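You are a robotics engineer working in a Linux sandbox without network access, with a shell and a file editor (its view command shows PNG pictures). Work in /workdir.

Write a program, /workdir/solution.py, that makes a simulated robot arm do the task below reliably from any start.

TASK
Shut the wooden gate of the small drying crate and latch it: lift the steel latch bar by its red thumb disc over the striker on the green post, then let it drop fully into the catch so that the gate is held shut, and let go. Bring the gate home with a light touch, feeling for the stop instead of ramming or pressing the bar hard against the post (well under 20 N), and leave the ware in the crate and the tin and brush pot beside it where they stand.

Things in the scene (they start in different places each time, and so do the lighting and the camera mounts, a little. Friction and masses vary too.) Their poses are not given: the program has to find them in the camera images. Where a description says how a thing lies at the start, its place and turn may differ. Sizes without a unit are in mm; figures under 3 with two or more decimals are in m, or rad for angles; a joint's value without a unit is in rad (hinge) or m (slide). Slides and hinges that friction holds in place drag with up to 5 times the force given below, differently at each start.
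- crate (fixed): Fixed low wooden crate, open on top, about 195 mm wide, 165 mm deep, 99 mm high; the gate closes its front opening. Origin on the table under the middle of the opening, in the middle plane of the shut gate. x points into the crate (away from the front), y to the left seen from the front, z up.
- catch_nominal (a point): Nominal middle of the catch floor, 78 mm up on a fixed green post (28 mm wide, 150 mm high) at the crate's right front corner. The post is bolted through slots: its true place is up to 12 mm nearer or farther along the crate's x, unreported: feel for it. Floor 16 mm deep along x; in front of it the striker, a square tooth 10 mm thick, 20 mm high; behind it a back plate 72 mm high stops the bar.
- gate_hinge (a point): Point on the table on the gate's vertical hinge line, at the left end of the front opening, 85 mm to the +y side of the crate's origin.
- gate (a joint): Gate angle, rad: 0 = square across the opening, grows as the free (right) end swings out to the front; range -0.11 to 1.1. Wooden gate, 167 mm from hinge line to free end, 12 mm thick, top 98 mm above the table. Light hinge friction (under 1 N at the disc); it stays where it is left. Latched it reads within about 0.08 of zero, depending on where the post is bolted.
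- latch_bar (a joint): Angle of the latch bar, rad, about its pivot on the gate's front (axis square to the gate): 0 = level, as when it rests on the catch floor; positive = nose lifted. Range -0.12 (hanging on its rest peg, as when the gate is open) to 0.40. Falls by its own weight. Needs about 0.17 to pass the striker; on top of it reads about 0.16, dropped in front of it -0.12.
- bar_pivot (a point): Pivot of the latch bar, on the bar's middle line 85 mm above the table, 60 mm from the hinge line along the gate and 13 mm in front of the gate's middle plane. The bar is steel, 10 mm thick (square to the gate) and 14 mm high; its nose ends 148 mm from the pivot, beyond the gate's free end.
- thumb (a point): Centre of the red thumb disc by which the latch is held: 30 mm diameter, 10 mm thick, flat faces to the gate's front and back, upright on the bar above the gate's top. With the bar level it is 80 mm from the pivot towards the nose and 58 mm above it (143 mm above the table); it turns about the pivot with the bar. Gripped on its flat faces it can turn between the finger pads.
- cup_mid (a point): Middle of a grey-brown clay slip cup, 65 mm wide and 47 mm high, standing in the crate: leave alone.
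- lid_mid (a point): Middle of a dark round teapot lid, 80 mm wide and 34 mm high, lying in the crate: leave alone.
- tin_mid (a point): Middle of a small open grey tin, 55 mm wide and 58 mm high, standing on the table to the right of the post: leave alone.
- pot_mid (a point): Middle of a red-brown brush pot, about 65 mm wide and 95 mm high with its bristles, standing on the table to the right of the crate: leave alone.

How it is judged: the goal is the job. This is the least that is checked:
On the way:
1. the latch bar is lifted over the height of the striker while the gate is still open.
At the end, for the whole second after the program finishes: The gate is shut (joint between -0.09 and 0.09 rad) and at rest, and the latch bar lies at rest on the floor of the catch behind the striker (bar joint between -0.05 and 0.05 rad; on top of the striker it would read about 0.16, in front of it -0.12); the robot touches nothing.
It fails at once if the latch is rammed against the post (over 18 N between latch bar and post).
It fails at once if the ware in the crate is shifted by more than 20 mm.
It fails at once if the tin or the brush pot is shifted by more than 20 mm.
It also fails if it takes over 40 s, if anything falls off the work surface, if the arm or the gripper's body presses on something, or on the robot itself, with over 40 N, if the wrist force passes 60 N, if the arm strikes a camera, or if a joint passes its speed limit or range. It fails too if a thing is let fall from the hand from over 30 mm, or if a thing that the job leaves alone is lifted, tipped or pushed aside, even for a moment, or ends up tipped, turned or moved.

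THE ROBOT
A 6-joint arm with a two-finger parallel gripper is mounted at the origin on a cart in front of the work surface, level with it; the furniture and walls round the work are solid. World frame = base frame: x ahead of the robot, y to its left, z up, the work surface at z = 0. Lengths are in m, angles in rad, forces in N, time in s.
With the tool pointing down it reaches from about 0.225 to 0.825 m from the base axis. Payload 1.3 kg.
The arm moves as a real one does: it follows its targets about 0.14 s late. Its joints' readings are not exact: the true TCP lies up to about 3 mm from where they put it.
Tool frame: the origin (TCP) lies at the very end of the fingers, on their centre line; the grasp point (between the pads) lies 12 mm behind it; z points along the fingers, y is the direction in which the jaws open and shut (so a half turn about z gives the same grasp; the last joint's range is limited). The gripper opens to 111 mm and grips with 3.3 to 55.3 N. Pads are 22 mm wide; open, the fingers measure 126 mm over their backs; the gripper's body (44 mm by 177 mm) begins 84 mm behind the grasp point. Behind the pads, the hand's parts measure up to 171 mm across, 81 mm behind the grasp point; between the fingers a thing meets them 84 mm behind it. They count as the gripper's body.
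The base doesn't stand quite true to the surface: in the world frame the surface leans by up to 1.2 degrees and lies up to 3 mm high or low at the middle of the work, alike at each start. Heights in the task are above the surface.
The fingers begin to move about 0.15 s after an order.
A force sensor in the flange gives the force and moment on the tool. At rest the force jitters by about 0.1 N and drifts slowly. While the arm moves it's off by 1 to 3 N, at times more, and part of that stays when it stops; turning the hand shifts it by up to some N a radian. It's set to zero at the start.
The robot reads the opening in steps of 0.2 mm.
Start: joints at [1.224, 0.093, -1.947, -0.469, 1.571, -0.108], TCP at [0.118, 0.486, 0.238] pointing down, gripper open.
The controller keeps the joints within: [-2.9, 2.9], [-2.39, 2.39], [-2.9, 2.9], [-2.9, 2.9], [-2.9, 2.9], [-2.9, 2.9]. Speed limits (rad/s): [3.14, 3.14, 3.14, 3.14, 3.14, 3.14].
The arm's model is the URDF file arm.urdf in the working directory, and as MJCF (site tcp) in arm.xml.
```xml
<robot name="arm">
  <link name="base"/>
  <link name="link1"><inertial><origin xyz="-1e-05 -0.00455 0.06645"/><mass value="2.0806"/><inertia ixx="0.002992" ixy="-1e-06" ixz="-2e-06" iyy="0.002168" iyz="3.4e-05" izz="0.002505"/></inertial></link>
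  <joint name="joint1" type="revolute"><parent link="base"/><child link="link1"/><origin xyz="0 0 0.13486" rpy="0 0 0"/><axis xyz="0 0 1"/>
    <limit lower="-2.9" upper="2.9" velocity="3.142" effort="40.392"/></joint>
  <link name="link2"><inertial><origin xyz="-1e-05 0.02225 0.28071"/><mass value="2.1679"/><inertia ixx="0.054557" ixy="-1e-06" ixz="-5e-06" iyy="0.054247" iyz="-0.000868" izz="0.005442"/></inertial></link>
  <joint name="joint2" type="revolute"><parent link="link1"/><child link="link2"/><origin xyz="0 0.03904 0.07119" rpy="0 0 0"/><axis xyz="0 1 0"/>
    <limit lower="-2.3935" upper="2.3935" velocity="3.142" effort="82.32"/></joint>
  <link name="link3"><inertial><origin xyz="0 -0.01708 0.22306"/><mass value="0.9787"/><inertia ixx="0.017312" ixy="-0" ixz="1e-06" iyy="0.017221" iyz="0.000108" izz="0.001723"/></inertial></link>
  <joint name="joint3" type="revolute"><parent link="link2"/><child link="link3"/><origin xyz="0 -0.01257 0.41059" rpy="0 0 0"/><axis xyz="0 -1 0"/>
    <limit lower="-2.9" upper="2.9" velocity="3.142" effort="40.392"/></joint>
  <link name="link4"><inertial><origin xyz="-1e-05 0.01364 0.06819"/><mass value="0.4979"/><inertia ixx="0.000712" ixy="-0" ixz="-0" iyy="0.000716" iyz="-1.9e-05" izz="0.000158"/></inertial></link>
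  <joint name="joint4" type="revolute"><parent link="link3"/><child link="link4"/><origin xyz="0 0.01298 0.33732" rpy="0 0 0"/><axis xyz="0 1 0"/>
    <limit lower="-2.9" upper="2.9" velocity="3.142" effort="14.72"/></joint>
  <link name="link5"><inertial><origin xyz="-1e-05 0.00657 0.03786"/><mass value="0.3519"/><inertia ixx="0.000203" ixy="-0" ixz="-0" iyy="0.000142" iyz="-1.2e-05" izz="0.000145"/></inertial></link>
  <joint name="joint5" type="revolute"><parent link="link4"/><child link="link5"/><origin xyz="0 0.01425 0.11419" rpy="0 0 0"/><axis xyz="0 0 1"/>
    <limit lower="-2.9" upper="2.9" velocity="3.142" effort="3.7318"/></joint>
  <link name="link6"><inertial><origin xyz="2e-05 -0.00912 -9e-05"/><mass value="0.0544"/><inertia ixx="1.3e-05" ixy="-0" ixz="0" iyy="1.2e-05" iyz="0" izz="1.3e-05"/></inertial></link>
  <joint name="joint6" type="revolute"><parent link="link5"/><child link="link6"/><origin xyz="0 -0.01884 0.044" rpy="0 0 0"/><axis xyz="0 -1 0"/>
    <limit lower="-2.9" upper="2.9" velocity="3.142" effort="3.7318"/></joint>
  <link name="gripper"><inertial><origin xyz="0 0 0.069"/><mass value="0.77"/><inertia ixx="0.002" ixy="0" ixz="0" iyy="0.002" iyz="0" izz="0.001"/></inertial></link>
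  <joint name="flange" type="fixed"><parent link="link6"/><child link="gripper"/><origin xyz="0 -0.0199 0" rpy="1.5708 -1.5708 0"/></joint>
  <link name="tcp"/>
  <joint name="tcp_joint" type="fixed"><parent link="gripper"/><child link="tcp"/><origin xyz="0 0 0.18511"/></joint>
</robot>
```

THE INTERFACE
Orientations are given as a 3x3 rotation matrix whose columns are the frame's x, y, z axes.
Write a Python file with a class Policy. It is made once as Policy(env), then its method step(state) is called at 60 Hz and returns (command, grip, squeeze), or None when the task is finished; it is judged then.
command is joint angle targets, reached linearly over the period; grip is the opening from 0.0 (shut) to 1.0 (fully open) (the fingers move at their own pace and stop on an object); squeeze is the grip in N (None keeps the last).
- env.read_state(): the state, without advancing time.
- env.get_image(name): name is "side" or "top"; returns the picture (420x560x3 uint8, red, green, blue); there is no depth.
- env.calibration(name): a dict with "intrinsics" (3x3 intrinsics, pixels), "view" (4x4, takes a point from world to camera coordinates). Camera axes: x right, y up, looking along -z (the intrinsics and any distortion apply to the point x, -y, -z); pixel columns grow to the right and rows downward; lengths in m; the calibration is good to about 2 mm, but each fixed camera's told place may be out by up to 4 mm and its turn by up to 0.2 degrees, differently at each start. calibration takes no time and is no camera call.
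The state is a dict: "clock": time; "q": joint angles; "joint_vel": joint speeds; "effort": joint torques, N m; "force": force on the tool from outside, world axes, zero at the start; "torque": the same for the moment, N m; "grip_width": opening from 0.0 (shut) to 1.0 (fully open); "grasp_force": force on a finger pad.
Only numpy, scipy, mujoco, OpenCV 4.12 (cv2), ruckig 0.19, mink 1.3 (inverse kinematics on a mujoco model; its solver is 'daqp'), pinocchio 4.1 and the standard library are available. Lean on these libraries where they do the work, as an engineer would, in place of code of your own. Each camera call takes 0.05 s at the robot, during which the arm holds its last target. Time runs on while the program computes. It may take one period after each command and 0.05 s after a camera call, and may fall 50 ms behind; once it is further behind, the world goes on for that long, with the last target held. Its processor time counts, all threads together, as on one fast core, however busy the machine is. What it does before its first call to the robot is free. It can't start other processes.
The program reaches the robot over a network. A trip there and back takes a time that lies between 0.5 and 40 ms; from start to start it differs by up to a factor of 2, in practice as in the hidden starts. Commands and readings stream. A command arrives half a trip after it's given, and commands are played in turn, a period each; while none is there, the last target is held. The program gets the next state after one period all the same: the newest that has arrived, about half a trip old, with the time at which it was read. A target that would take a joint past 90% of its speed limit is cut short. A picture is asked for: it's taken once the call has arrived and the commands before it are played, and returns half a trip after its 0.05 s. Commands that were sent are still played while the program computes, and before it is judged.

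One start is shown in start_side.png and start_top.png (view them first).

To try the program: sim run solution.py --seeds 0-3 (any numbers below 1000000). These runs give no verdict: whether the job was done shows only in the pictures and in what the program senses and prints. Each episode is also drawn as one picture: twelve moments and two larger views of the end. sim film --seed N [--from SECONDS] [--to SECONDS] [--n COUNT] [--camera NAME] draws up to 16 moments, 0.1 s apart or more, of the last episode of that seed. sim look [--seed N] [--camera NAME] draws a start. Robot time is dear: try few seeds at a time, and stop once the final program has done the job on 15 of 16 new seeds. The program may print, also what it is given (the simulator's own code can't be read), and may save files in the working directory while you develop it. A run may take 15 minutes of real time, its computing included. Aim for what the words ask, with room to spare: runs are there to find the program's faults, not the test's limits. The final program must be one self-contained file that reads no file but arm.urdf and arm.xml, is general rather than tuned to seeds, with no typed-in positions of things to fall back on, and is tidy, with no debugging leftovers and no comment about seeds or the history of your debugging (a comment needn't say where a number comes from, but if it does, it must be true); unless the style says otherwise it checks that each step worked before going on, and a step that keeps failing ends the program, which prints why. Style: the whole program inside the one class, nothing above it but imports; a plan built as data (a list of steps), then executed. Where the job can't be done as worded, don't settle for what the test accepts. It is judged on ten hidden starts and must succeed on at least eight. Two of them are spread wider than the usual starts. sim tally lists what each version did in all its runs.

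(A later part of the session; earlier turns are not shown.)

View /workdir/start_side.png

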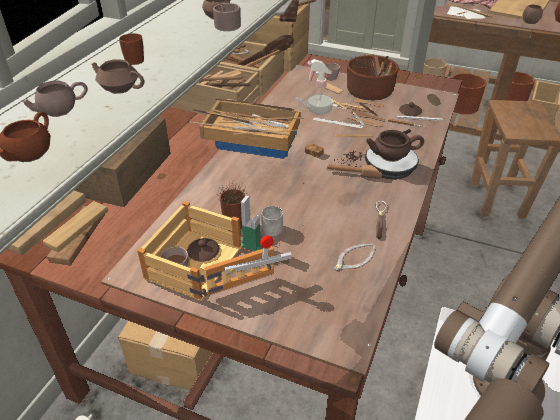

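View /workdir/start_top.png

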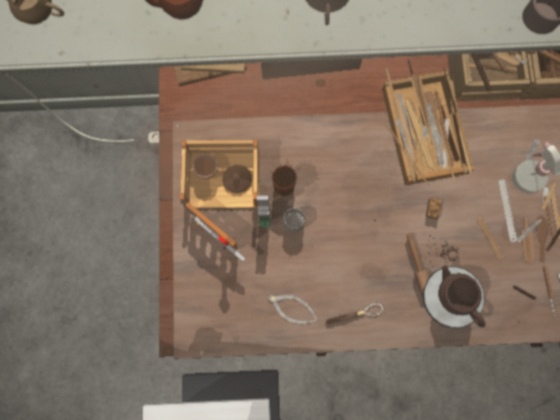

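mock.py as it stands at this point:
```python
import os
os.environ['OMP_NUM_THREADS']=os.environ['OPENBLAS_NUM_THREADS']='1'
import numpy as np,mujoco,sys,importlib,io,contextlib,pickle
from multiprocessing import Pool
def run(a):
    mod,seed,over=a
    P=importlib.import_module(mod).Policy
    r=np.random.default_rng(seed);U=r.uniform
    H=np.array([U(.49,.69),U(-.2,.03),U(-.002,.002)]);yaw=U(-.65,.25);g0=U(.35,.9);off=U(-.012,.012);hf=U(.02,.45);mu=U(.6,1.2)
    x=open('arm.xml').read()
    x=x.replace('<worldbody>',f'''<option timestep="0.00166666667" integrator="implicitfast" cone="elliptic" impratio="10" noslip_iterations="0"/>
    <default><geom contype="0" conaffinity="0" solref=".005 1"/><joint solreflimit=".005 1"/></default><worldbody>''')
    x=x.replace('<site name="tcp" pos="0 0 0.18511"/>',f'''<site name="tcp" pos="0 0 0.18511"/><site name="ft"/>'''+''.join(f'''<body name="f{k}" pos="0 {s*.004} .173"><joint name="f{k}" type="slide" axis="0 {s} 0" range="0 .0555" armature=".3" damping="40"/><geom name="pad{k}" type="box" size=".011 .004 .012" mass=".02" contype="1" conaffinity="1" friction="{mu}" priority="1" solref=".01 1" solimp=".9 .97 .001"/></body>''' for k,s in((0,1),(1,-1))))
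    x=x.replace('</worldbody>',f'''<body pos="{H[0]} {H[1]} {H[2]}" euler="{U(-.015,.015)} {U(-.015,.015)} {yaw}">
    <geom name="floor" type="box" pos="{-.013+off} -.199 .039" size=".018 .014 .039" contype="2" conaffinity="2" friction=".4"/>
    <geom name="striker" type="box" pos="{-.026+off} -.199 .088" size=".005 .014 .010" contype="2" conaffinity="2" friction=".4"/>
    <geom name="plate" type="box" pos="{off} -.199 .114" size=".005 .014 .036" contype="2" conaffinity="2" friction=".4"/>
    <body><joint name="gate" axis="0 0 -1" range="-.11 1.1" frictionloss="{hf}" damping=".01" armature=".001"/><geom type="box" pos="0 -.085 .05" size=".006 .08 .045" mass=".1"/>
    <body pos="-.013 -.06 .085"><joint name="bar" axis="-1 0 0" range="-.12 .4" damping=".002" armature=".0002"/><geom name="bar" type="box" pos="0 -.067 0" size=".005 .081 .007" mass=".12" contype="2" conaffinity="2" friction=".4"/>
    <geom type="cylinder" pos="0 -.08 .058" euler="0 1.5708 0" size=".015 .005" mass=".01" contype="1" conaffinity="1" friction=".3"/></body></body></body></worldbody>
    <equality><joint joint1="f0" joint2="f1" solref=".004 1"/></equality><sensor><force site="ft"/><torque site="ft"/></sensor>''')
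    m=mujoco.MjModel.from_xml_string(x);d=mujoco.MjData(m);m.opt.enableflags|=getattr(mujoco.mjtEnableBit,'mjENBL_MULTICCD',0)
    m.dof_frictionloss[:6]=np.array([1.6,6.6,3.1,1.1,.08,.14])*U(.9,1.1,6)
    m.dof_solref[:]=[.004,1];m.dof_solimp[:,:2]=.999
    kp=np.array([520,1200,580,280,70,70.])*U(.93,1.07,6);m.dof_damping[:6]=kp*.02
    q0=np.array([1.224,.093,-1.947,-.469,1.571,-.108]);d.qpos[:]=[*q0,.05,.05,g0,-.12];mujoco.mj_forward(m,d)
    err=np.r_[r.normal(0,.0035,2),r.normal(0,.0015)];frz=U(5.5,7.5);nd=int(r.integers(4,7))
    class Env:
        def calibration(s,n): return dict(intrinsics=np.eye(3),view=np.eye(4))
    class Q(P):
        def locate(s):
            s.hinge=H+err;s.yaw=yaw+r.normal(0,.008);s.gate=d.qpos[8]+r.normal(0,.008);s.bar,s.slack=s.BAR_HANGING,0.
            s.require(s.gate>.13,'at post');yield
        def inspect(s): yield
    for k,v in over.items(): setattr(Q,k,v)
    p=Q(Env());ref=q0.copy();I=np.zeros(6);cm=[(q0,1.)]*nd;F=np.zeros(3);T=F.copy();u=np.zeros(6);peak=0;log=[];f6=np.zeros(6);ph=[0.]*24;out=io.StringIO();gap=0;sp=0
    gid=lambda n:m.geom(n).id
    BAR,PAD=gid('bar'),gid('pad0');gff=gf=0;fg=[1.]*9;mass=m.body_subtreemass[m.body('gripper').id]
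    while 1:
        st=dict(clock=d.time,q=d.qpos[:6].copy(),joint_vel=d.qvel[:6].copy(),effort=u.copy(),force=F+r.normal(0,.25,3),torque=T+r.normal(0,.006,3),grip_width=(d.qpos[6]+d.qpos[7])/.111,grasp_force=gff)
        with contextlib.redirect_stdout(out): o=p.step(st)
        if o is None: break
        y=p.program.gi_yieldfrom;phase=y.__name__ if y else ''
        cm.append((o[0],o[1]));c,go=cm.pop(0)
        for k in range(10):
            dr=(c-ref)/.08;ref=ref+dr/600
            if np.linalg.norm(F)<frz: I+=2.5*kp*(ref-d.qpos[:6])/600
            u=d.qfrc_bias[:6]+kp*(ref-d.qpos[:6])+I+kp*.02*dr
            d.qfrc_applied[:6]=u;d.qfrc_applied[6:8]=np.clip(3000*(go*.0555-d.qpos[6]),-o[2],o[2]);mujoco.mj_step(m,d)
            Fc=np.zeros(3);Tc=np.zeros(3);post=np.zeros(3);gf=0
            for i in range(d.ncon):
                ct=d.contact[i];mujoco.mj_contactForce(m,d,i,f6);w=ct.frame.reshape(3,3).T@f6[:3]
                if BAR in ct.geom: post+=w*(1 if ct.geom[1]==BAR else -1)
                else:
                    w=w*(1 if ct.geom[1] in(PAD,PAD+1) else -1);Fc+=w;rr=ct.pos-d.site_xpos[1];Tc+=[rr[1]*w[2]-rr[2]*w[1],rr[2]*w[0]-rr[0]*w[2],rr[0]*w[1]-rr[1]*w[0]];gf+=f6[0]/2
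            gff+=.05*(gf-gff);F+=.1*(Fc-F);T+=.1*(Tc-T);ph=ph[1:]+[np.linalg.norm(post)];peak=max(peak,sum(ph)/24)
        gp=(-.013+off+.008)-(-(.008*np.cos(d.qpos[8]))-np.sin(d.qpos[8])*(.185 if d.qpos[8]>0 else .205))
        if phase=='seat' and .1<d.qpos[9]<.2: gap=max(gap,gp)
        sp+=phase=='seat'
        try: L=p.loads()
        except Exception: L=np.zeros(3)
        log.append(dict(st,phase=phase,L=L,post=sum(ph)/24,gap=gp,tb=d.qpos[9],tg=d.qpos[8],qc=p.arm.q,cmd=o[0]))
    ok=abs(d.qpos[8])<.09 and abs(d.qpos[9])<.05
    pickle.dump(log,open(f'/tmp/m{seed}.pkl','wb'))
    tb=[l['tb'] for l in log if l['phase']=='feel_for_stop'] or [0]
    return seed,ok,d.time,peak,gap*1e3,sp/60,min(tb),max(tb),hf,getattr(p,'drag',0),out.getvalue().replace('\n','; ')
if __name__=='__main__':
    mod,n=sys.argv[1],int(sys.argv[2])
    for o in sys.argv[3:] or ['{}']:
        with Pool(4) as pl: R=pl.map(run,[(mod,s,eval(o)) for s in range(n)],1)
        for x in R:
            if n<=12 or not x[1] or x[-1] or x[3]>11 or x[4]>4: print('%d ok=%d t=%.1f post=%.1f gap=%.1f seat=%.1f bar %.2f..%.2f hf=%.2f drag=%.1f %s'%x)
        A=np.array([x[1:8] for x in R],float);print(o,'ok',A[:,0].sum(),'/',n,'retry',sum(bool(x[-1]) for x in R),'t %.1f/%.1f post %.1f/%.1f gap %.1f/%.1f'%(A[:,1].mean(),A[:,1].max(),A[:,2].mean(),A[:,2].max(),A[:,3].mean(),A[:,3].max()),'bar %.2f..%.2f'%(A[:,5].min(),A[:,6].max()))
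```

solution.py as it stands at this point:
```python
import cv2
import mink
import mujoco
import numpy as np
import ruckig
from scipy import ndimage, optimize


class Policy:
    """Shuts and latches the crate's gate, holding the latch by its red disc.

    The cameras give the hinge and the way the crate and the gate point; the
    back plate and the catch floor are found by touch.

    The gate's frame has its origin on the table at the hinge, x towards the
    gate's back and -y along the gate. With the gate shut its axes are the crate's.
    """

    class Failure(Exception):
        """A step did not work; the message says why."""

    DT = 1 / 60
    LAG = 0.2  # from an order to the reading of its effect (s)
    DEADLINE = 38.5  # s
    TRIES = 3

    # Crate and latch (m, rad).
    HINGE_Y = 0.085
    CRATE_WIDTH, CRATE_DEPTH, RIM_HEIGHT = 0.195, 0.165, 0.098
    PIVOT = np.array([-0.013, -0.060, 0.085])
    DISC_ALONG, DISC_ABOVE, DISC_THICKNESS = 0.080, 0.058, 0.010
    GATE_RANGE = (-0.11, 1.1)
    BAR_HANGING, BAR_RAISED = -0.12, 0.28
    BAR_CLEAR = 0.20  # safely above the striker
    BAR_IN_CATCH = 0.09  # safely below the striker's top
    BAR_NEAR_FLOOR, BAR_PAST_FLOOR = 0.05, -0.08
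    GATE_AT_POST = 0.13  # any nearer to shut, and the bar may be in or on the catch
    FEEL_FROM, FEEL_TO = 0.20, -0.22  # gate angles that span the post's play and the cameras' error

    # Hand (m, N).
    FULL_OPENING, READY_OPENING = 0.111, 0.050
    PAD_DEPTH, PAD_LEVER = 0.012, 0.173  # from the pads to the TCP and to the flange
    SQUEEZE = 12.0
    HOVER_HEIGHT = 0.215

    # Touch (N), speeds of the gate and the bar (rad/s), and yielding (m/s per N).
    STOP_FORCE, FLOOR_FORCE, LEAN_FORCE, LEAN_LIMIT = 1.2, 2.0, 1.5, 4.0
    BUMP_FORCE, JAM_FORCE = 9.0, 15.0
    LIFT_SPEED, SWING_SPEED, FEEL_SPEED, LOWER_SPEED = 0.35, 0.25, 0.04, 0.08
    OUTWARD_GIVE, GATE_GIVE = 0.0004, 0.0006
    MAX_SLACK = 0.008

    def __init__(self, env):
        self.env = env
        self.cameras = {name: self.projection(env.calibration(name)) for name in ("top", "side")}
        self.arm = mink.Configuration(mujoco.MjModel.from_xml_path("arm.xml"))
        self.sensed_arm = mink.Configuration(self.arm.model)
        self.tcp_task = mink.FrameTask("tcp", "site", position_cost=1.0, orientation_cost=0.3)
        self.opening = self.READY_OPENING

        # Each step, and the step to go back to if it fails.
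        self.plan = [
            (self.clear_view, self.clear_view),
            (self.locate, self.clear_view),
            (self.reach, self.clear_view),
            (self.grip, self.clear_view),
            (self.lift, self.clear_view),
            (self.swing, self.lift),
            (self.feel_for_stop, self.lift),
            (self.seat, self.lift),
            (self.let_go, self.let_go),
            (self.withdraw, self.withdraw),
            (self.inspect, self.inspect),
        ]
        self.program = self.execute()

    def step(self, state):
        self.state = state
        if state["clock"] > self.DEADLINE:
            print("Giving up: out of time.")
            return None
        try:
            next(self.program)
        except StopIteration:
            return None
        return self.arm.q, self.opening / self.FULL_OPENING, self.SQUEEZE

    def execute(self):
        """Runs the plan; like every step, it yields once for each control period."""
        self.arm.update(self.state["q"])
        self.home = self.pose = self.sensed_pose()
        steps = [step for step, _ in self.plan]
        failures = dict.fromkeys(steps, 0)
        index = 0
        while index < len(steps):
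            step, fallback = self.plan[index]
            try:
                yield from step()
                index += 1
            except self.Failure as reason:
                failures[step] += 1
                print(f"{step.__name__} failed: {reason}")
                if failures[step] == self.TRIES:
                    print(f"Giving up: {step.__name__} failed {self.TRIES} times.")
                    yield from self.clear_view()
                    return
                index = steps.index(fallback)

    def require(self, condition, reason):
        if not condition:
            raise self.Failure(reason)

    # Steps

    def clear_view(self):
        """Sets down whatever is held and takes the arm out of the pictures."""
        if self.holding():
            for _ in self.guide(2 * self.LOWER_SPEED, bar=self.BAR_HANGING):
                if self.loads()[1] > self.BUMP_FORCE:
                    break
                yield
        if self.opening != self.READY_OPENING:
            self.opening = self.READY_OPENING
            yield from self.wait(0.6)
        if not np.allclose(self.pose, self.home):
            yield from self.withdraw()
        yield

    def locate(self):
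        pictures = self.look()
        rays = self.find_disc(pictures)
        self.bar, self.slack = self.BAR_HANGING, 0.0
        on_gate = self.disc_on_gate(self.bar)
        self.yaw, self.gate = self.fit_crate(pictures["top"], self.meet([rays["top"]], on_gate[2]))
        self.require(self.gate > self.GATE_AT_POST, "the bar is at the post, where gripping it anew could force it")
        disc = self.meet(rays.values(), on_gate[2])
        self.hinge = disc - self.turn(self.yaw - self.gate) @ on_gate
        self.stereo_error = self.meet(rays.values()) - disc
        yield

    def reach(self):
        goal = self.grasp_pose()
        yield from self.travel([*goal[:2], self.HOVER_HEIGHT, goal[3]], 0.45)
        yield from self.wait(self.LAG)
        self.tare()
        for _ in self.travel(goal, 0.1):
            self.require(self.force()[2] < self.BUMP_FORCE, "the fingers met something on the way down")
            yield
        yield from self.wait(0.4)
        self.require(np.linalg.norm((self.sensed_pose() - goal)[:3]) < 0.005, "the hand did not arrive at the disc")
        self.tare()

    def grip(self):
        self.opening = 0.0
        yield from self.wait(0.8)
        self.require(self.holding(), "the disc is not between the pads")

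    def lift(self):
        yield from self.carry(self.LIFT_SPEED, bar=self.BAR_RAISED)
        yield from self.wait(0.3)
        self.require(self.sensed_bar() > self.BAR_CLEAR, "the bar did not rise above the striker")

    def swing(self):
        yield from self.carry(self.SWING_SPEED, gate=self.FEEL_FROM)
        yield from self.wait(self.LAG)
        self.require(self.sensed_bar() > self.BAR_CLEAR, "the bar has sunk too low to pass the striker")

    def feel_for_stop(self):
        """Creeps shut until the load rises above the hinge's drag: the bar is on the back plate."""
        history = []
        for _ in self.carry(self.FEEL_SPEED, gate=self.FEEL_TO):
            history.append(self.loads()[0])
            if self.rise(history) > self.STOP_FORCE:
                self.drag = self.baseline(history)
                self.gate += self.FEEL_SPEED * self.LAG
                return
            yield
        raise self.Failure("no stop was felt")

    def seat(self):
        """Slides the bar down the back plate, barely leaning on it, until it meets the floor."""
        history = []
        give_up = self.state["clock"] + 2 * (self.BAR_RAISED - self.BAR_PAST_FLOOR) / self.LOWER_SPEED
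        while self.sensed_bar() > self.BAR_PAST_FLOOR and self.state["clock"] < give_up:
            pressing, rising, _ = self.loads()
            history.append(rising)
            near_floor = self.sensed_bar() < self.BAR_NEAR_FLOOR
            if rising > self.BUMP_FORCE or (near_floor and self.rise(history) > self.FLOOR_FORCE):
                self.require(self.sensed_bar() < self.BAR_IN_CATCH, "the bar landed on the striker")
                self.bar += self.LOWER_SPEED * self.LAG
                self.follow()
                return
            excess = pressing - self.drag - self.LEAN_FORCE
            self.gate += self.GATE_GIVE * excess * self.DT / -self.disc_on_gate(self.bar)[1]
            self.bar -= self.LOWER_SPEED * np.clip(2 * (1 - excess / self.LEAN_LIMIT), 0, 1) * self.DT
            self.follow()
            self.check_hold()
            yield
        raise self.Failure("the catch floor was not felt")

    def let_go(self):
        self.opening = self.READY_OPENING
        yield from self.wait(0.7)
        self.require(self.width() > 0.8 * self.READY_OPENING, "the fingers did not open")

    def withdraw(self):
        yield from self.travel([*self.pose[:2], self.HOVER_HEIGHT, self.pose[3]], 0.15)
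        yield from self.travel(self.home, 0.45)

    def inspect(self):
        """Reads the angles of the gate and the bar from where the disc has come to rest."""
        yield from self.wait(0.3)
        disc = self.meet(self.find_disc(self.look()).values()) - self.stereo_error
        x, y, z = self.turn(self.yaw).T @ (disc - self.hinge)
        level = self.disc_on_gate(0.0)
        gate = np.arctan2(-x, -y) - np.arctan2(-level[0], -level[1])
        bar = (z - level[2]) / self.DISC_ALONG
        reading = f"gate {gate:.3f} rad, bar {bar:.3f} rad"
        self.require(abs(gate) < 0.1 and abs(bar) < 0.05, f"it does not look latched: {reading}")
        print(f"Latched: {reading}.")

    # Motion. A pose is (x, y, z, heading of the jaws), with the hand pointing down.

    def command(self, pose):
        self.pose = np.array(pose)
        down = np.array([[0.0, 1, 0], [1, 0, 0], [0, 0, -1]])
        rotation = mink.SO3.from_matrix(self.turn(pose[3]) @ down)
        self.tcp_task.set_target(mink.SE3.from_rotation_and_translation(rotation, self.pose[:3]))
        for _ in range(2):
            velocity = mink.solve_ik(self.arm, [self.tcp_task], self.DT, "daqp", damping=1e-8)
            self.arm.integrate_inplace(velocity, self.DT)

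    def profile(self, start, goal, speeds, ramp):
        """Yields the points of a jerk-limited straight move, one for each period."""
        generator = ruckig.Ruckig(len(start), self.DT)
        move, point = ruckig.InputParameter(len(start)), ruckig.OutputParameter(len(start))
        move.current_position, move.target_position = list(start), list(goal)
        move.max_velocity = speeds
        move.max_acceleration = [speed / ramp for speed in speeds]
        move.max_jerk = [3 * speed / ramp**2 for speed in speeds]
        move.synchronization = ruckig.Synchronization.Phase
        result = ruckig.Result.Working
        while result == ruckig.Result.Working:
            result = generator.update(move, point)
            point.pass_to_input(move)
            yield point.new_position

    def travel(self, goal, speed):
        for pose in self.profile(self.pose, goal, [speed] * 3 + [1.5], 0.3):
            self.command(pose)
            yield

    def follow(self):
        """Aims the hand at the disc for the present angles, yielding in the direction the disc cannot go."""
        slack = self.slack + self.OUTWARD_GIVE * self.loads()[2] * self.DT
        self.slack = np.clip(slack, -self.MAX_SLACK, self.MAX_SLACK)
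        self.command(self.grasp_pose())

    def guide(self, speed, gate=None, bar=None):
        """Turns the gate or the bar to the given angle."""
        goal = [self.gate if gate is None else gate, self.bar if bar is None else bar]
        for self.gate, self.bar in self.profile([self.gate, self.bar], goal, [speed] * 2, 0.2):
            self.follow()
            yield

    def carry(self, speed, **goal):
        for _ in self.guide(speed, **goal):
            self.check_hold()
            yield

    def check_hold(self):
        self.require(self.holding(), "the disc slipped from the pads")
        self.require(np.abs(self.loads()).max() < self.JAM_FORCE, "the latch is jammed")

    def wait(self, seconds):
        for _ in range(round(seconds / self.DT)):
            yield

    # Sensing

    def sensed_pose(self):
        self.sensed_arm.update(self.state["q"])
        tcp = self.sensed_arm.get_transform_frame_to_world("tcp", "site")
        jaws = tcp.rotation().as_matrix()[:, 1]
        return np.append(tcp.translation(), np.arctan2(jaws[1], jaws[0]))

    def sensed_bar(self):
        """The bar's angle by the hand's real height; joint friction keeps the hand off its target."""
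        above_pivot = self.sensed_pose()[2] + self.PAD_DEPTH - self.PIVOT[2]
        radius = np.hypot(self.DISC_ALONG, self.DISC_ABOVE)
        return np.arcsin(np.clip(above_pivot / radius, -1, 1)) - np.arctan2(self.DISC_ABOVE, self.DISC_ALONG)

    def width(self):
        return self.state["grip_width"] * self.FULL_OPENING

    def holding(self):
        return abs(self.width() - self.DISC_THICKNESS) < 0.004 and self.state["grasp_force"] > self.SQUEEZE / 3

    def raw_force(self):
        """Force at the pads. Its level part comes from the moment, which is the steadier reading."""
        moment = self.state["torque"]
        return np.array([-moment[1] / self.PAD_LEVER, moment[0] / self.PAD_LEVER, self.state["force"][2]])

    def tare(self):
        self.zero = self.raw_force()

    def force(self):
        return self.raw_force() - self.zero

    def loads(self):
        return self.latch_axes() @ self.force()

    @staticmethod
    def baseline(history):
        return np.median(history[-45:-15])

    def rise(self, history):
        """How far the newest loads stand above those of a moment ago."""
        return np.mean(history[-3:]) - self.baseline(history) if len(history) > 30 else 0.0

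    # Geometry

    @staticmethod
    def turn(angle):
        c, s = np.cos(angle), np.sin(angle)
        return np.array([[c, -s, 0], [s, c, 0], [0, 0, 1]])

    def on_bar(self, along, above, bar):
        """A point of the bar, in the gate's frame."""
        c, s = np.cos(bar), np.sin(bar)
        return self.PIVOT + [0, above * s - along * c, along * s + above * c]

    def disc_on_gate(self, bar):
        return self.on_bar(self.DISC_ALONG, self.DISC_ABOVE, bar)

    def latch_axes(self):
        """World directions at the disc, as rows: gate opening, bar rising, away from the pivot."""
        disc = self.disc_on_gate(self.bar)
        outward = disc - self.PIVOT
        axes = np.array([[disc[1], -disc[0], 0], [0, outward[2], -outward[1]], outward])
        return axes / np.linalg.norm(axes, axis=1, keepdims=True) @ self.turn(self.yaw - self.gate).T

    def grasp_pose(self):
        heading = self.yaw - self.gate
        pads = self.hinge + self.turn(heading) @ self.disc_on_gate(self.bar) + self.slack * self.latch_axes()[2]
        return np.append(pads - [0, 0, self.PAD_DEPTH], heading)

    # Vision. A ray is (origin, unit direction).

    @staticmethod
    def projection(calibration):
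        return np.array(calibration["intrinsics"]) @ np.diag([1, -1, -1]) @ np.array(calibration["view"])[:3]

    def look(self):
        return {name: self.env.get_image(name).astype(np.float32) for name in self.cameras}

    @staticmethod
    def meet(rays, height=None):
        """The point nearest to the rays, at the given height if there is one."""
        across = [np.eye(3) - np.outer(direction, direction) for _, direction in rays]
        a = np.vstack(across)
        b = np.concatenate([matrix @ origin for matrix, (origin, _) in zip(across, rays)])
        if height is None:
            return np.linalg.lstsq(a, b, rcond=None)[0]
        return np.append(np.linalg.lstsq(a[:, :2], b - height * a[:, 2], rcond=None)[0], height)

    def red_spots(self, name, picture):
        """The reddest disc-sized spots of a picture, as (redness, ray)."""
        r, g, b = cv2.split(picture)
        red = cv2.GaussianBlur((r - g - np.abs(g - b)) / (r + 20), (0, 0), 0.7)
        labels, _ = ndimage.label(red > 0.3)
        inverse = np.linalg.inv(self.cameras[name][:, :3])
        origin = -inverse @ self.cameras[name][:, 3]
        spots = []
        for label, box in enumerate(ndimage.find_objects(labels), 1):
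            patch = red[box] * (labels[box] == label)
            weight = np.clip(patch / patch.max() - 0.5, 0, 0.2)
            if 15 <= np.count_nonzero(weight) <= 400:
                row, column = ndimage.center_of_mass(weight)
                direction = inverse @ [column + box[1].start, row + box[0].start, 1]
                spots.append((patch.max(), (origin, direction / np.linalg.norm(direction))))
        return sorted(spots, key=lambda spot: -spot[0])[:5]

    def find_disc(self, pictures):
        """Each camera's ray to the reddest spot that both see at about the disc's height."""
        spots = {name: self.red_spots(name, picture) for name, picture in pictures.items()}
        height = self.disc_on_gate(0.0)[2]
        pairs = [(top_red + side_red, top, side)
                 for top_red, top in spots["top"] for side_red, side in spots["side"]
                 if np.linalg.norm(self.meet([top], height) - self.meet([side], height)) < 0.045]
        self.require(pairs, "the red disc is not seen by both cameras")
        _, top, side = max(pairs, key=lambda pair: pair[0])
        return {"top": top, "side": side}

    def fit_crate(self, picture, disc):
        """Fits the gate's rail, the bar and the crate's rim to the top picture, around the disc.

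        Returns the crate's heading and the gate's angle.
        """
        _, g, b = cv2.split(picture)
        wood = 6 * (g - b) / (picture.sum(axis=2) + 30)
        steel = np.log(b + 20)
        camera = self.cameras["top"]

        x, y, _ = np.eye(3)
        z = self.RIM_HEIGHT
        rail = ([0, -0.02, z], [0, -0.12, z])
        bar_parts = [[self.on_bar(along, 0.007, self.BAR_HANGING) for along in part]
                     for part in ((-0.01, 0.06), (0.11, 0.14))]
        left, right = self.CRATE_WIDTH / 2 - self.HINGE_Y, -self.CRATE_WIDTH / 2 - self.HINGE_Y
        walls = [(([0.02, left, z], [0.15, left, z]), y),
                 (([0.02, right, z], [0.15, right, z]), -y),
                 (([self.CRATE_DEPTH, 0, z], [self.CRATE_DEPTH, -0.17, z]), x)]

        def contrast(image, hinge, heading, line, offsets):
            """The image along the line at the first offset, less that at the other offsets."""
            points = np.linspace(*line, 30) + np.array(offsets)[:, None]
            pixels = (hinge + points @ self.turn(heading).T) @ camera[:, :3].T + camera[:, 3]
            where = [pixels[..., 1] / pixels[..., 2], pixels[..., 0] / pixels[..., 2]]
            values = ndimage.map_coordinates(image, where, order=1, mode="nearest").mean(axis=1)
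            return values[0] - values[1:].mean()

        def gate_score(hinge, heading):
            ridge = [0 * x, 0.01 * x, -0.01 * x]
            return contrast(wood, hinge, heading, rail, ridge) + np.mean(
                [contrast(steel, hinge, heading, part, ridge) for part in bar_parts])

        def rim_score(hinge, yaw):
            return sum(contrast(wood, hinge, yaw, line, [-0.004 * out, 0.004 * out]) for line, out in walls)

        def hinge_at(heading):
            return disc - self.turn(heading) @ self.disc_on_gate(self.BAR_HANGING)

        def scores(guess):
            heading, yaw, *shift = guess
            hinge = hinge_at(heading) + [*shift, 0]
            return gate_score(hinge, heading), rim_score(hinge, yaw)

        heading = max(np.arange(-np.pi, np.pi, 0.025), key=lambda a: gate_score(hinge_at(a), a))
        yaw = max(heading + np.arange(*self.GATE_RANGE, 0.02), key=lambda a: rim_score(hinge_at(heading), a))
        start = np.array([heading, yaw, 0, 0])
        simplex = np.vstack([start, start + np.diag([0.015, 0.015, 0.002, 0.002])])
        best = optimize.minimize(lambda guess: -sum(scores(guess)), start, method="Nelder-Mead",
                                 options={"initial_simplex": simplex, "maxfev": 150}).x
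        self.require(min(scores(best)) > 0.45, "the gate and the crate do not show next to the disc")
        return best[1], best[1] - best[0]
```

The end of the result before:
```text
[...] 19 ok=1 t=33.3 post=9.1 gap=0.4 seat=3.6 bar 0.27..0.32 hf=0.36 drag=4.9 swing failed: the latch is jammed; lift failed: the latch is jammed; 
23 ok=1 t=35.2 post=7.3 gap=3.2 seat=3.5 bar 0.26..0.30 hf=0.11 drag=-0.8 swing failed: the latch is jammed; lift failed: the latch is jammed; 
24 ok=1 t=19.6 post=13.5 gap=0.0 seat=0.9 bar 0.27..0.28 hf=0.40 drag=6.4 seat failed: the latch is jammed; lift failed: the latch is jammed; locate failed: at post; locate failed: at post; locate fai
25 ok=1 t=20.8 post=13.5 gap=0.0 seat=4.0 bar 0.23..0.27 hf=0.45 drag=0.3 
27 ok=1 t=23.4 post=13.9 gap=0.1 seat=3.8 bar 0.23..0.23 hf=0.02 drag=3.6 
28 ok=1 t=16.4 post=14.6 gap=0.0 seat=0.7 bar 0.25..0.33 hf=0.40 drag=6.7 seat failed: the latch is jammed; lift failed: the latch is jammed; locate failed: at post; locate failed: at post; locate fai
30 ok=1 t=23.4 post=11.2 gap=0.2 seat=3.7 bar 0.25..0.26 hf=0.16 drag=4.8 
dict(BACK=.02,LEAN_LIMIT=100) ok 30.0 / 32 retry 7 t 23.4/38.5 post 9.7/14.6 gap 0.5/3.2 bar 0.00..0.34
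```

```bash
cd /workdir; python - <<'E'
s=open('mock.py').read()
s=s.replace("if n<=12 or not x[1] or x[-1] or x[3]>11 or x[4]>4:","if n<=12 or (os.environ.get('V') and (not x[1] or x[-1] or x[3]>11 or x[4]>4)):")
s=s.replace("min(tb),max(tb),hf,","min(tb),max(tb),max([l['post'] for l in log if l['tb']>.01]),").replace("hf=%.2f drag","plate=%.1f drag").replace("x[1:8]","x[1:9]").replace("'bar %.2f..%.2f'%(A[:,5].min(),A[:,6].max())","'plate %.1f/%.1f bar %.2f..%.2f'%(A[:,7].mean(),A[:,7].max(),A[:,5].min(),A[:,6].max())")
open('mock.py','w').write(s)
s=open('exp.py').read()
s=s.replace("np.abs(self.loads()).max() < self.JAM_FORCE","np.abs(self.loads()[:2]).max() < self.JAM_FORCE")
s=s.replace("-self.LEAK*self.trim*self.DT","-self.LEAK*self.trim*self.DT*(not self.holding() or np.linalg.norm(self.force())<self.FRZ)").replace("LEAK=0","LEAK=0;FRZ=100")
open('exp.py','w').write(s)
E
python mock.py exp 32 'dict(SLOW=.5)' 'dict(SLOW=.5,SQUEEZE=7)' 'dict(SLOW=.5,KICK=.8,LEAK=2.5)' 'dict(SLOW=.5,KICK=.8,LEAK=2.5,FRZ=6.5)' 'dict(SLOW=.5,KICK=.8,LEAK=2.5,FRZ=6.5,KG=3)'  'dict(SLOW=.5,KICK=.8,LEAK=2.5,FRZ=6.5,BACK=.012,GATE_GIVE=.0003)' 'dict(SLOW=.5,BACK=.025)' 'dict(SLOW=.5,LEAN_FORCE=3,LEAN_LIMIT=3)' 'dict(SLOW=.5,LOWER_SPEED=.05,SQUEEZE=7)' | cut -c1-220
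```

```text
dict(SLOW=.5) ok 31.0 / 32 retry 1 t 23.2/38.5 post 7.0/9.6 gap 3.0/44.5 plate 6.5/9.5 bar 0.22..0.34
dict(SLOW=.5,SQUEEZE=7) ok 31.0 / 32 retry 0 t 22.4/26.4 post 6.7/12.0 gap 2.3/31.5 plate 6.0/8.7 bar 0.22..0.31
dict(SLOW=.5,KICK=.8,LEAK=2.5) ok 31.0 / 32 retry 2 t 23.3/37.7 post 7.2/10.0 gap 3.2/45.6 plate 6.1/9.5 bar 0.22..0.33
dict(SLOW=.5,KICK=.8,LEAK=2.5,FRZ=6.5) ok 31.0 / 32 retry 2 t 23.0/37.5 post 7.2/10.5 gap 3.0/45.4 plate 6.1/9.7 bar 0.22..0.32
dict(SLOW=.5,KICK=.8,LEAK=2.5,FRZ=6.5,KG=3) ok 31.0 / 32 retry 3 t 23.0/36.9 post 7.2/10.0 gap 3.1/45.2 plate 6.2/9.5 bar 0.22..0.32
dict(SLOW=.5,KICK=.8,LEAK=2.5,FRZ=6.5,BACK=.012,GATE_GIVE=.0003) ok 29.0 / 32 retry 4 t 24.5/38.5 post 7.0/9.5 gap 5.2/44.9 plate 6.2/8.9 bar 0.22..0.32
dict(SLOW=.5,BACK=.025) ok 29.0 / 32 retry 3 t 24.2/38.5 post 7.2/12.5 gap 5.1/46.4 plate 6.4/9.5 bar 0.22..0.34
dict(SLOW=.5,LEAN_FORCE=3,LEAN_LIMIT=3) ok 31.0 / 32 retry 3 t 23.1/38.5 post 7.8/13.9 gap 1.8/41.7 plate 7.1/13.9 bar 0.22..0.34
dict(SLOW=.5,LOWER_SPEED=.05,SQUEEZE=7) ok 31.0 / 32 retry 0 t 24.8/29.6 post 6.4/10.5 gap 2.2/31.5 plate 6.1/9.6 bar 0.22..0.31
```

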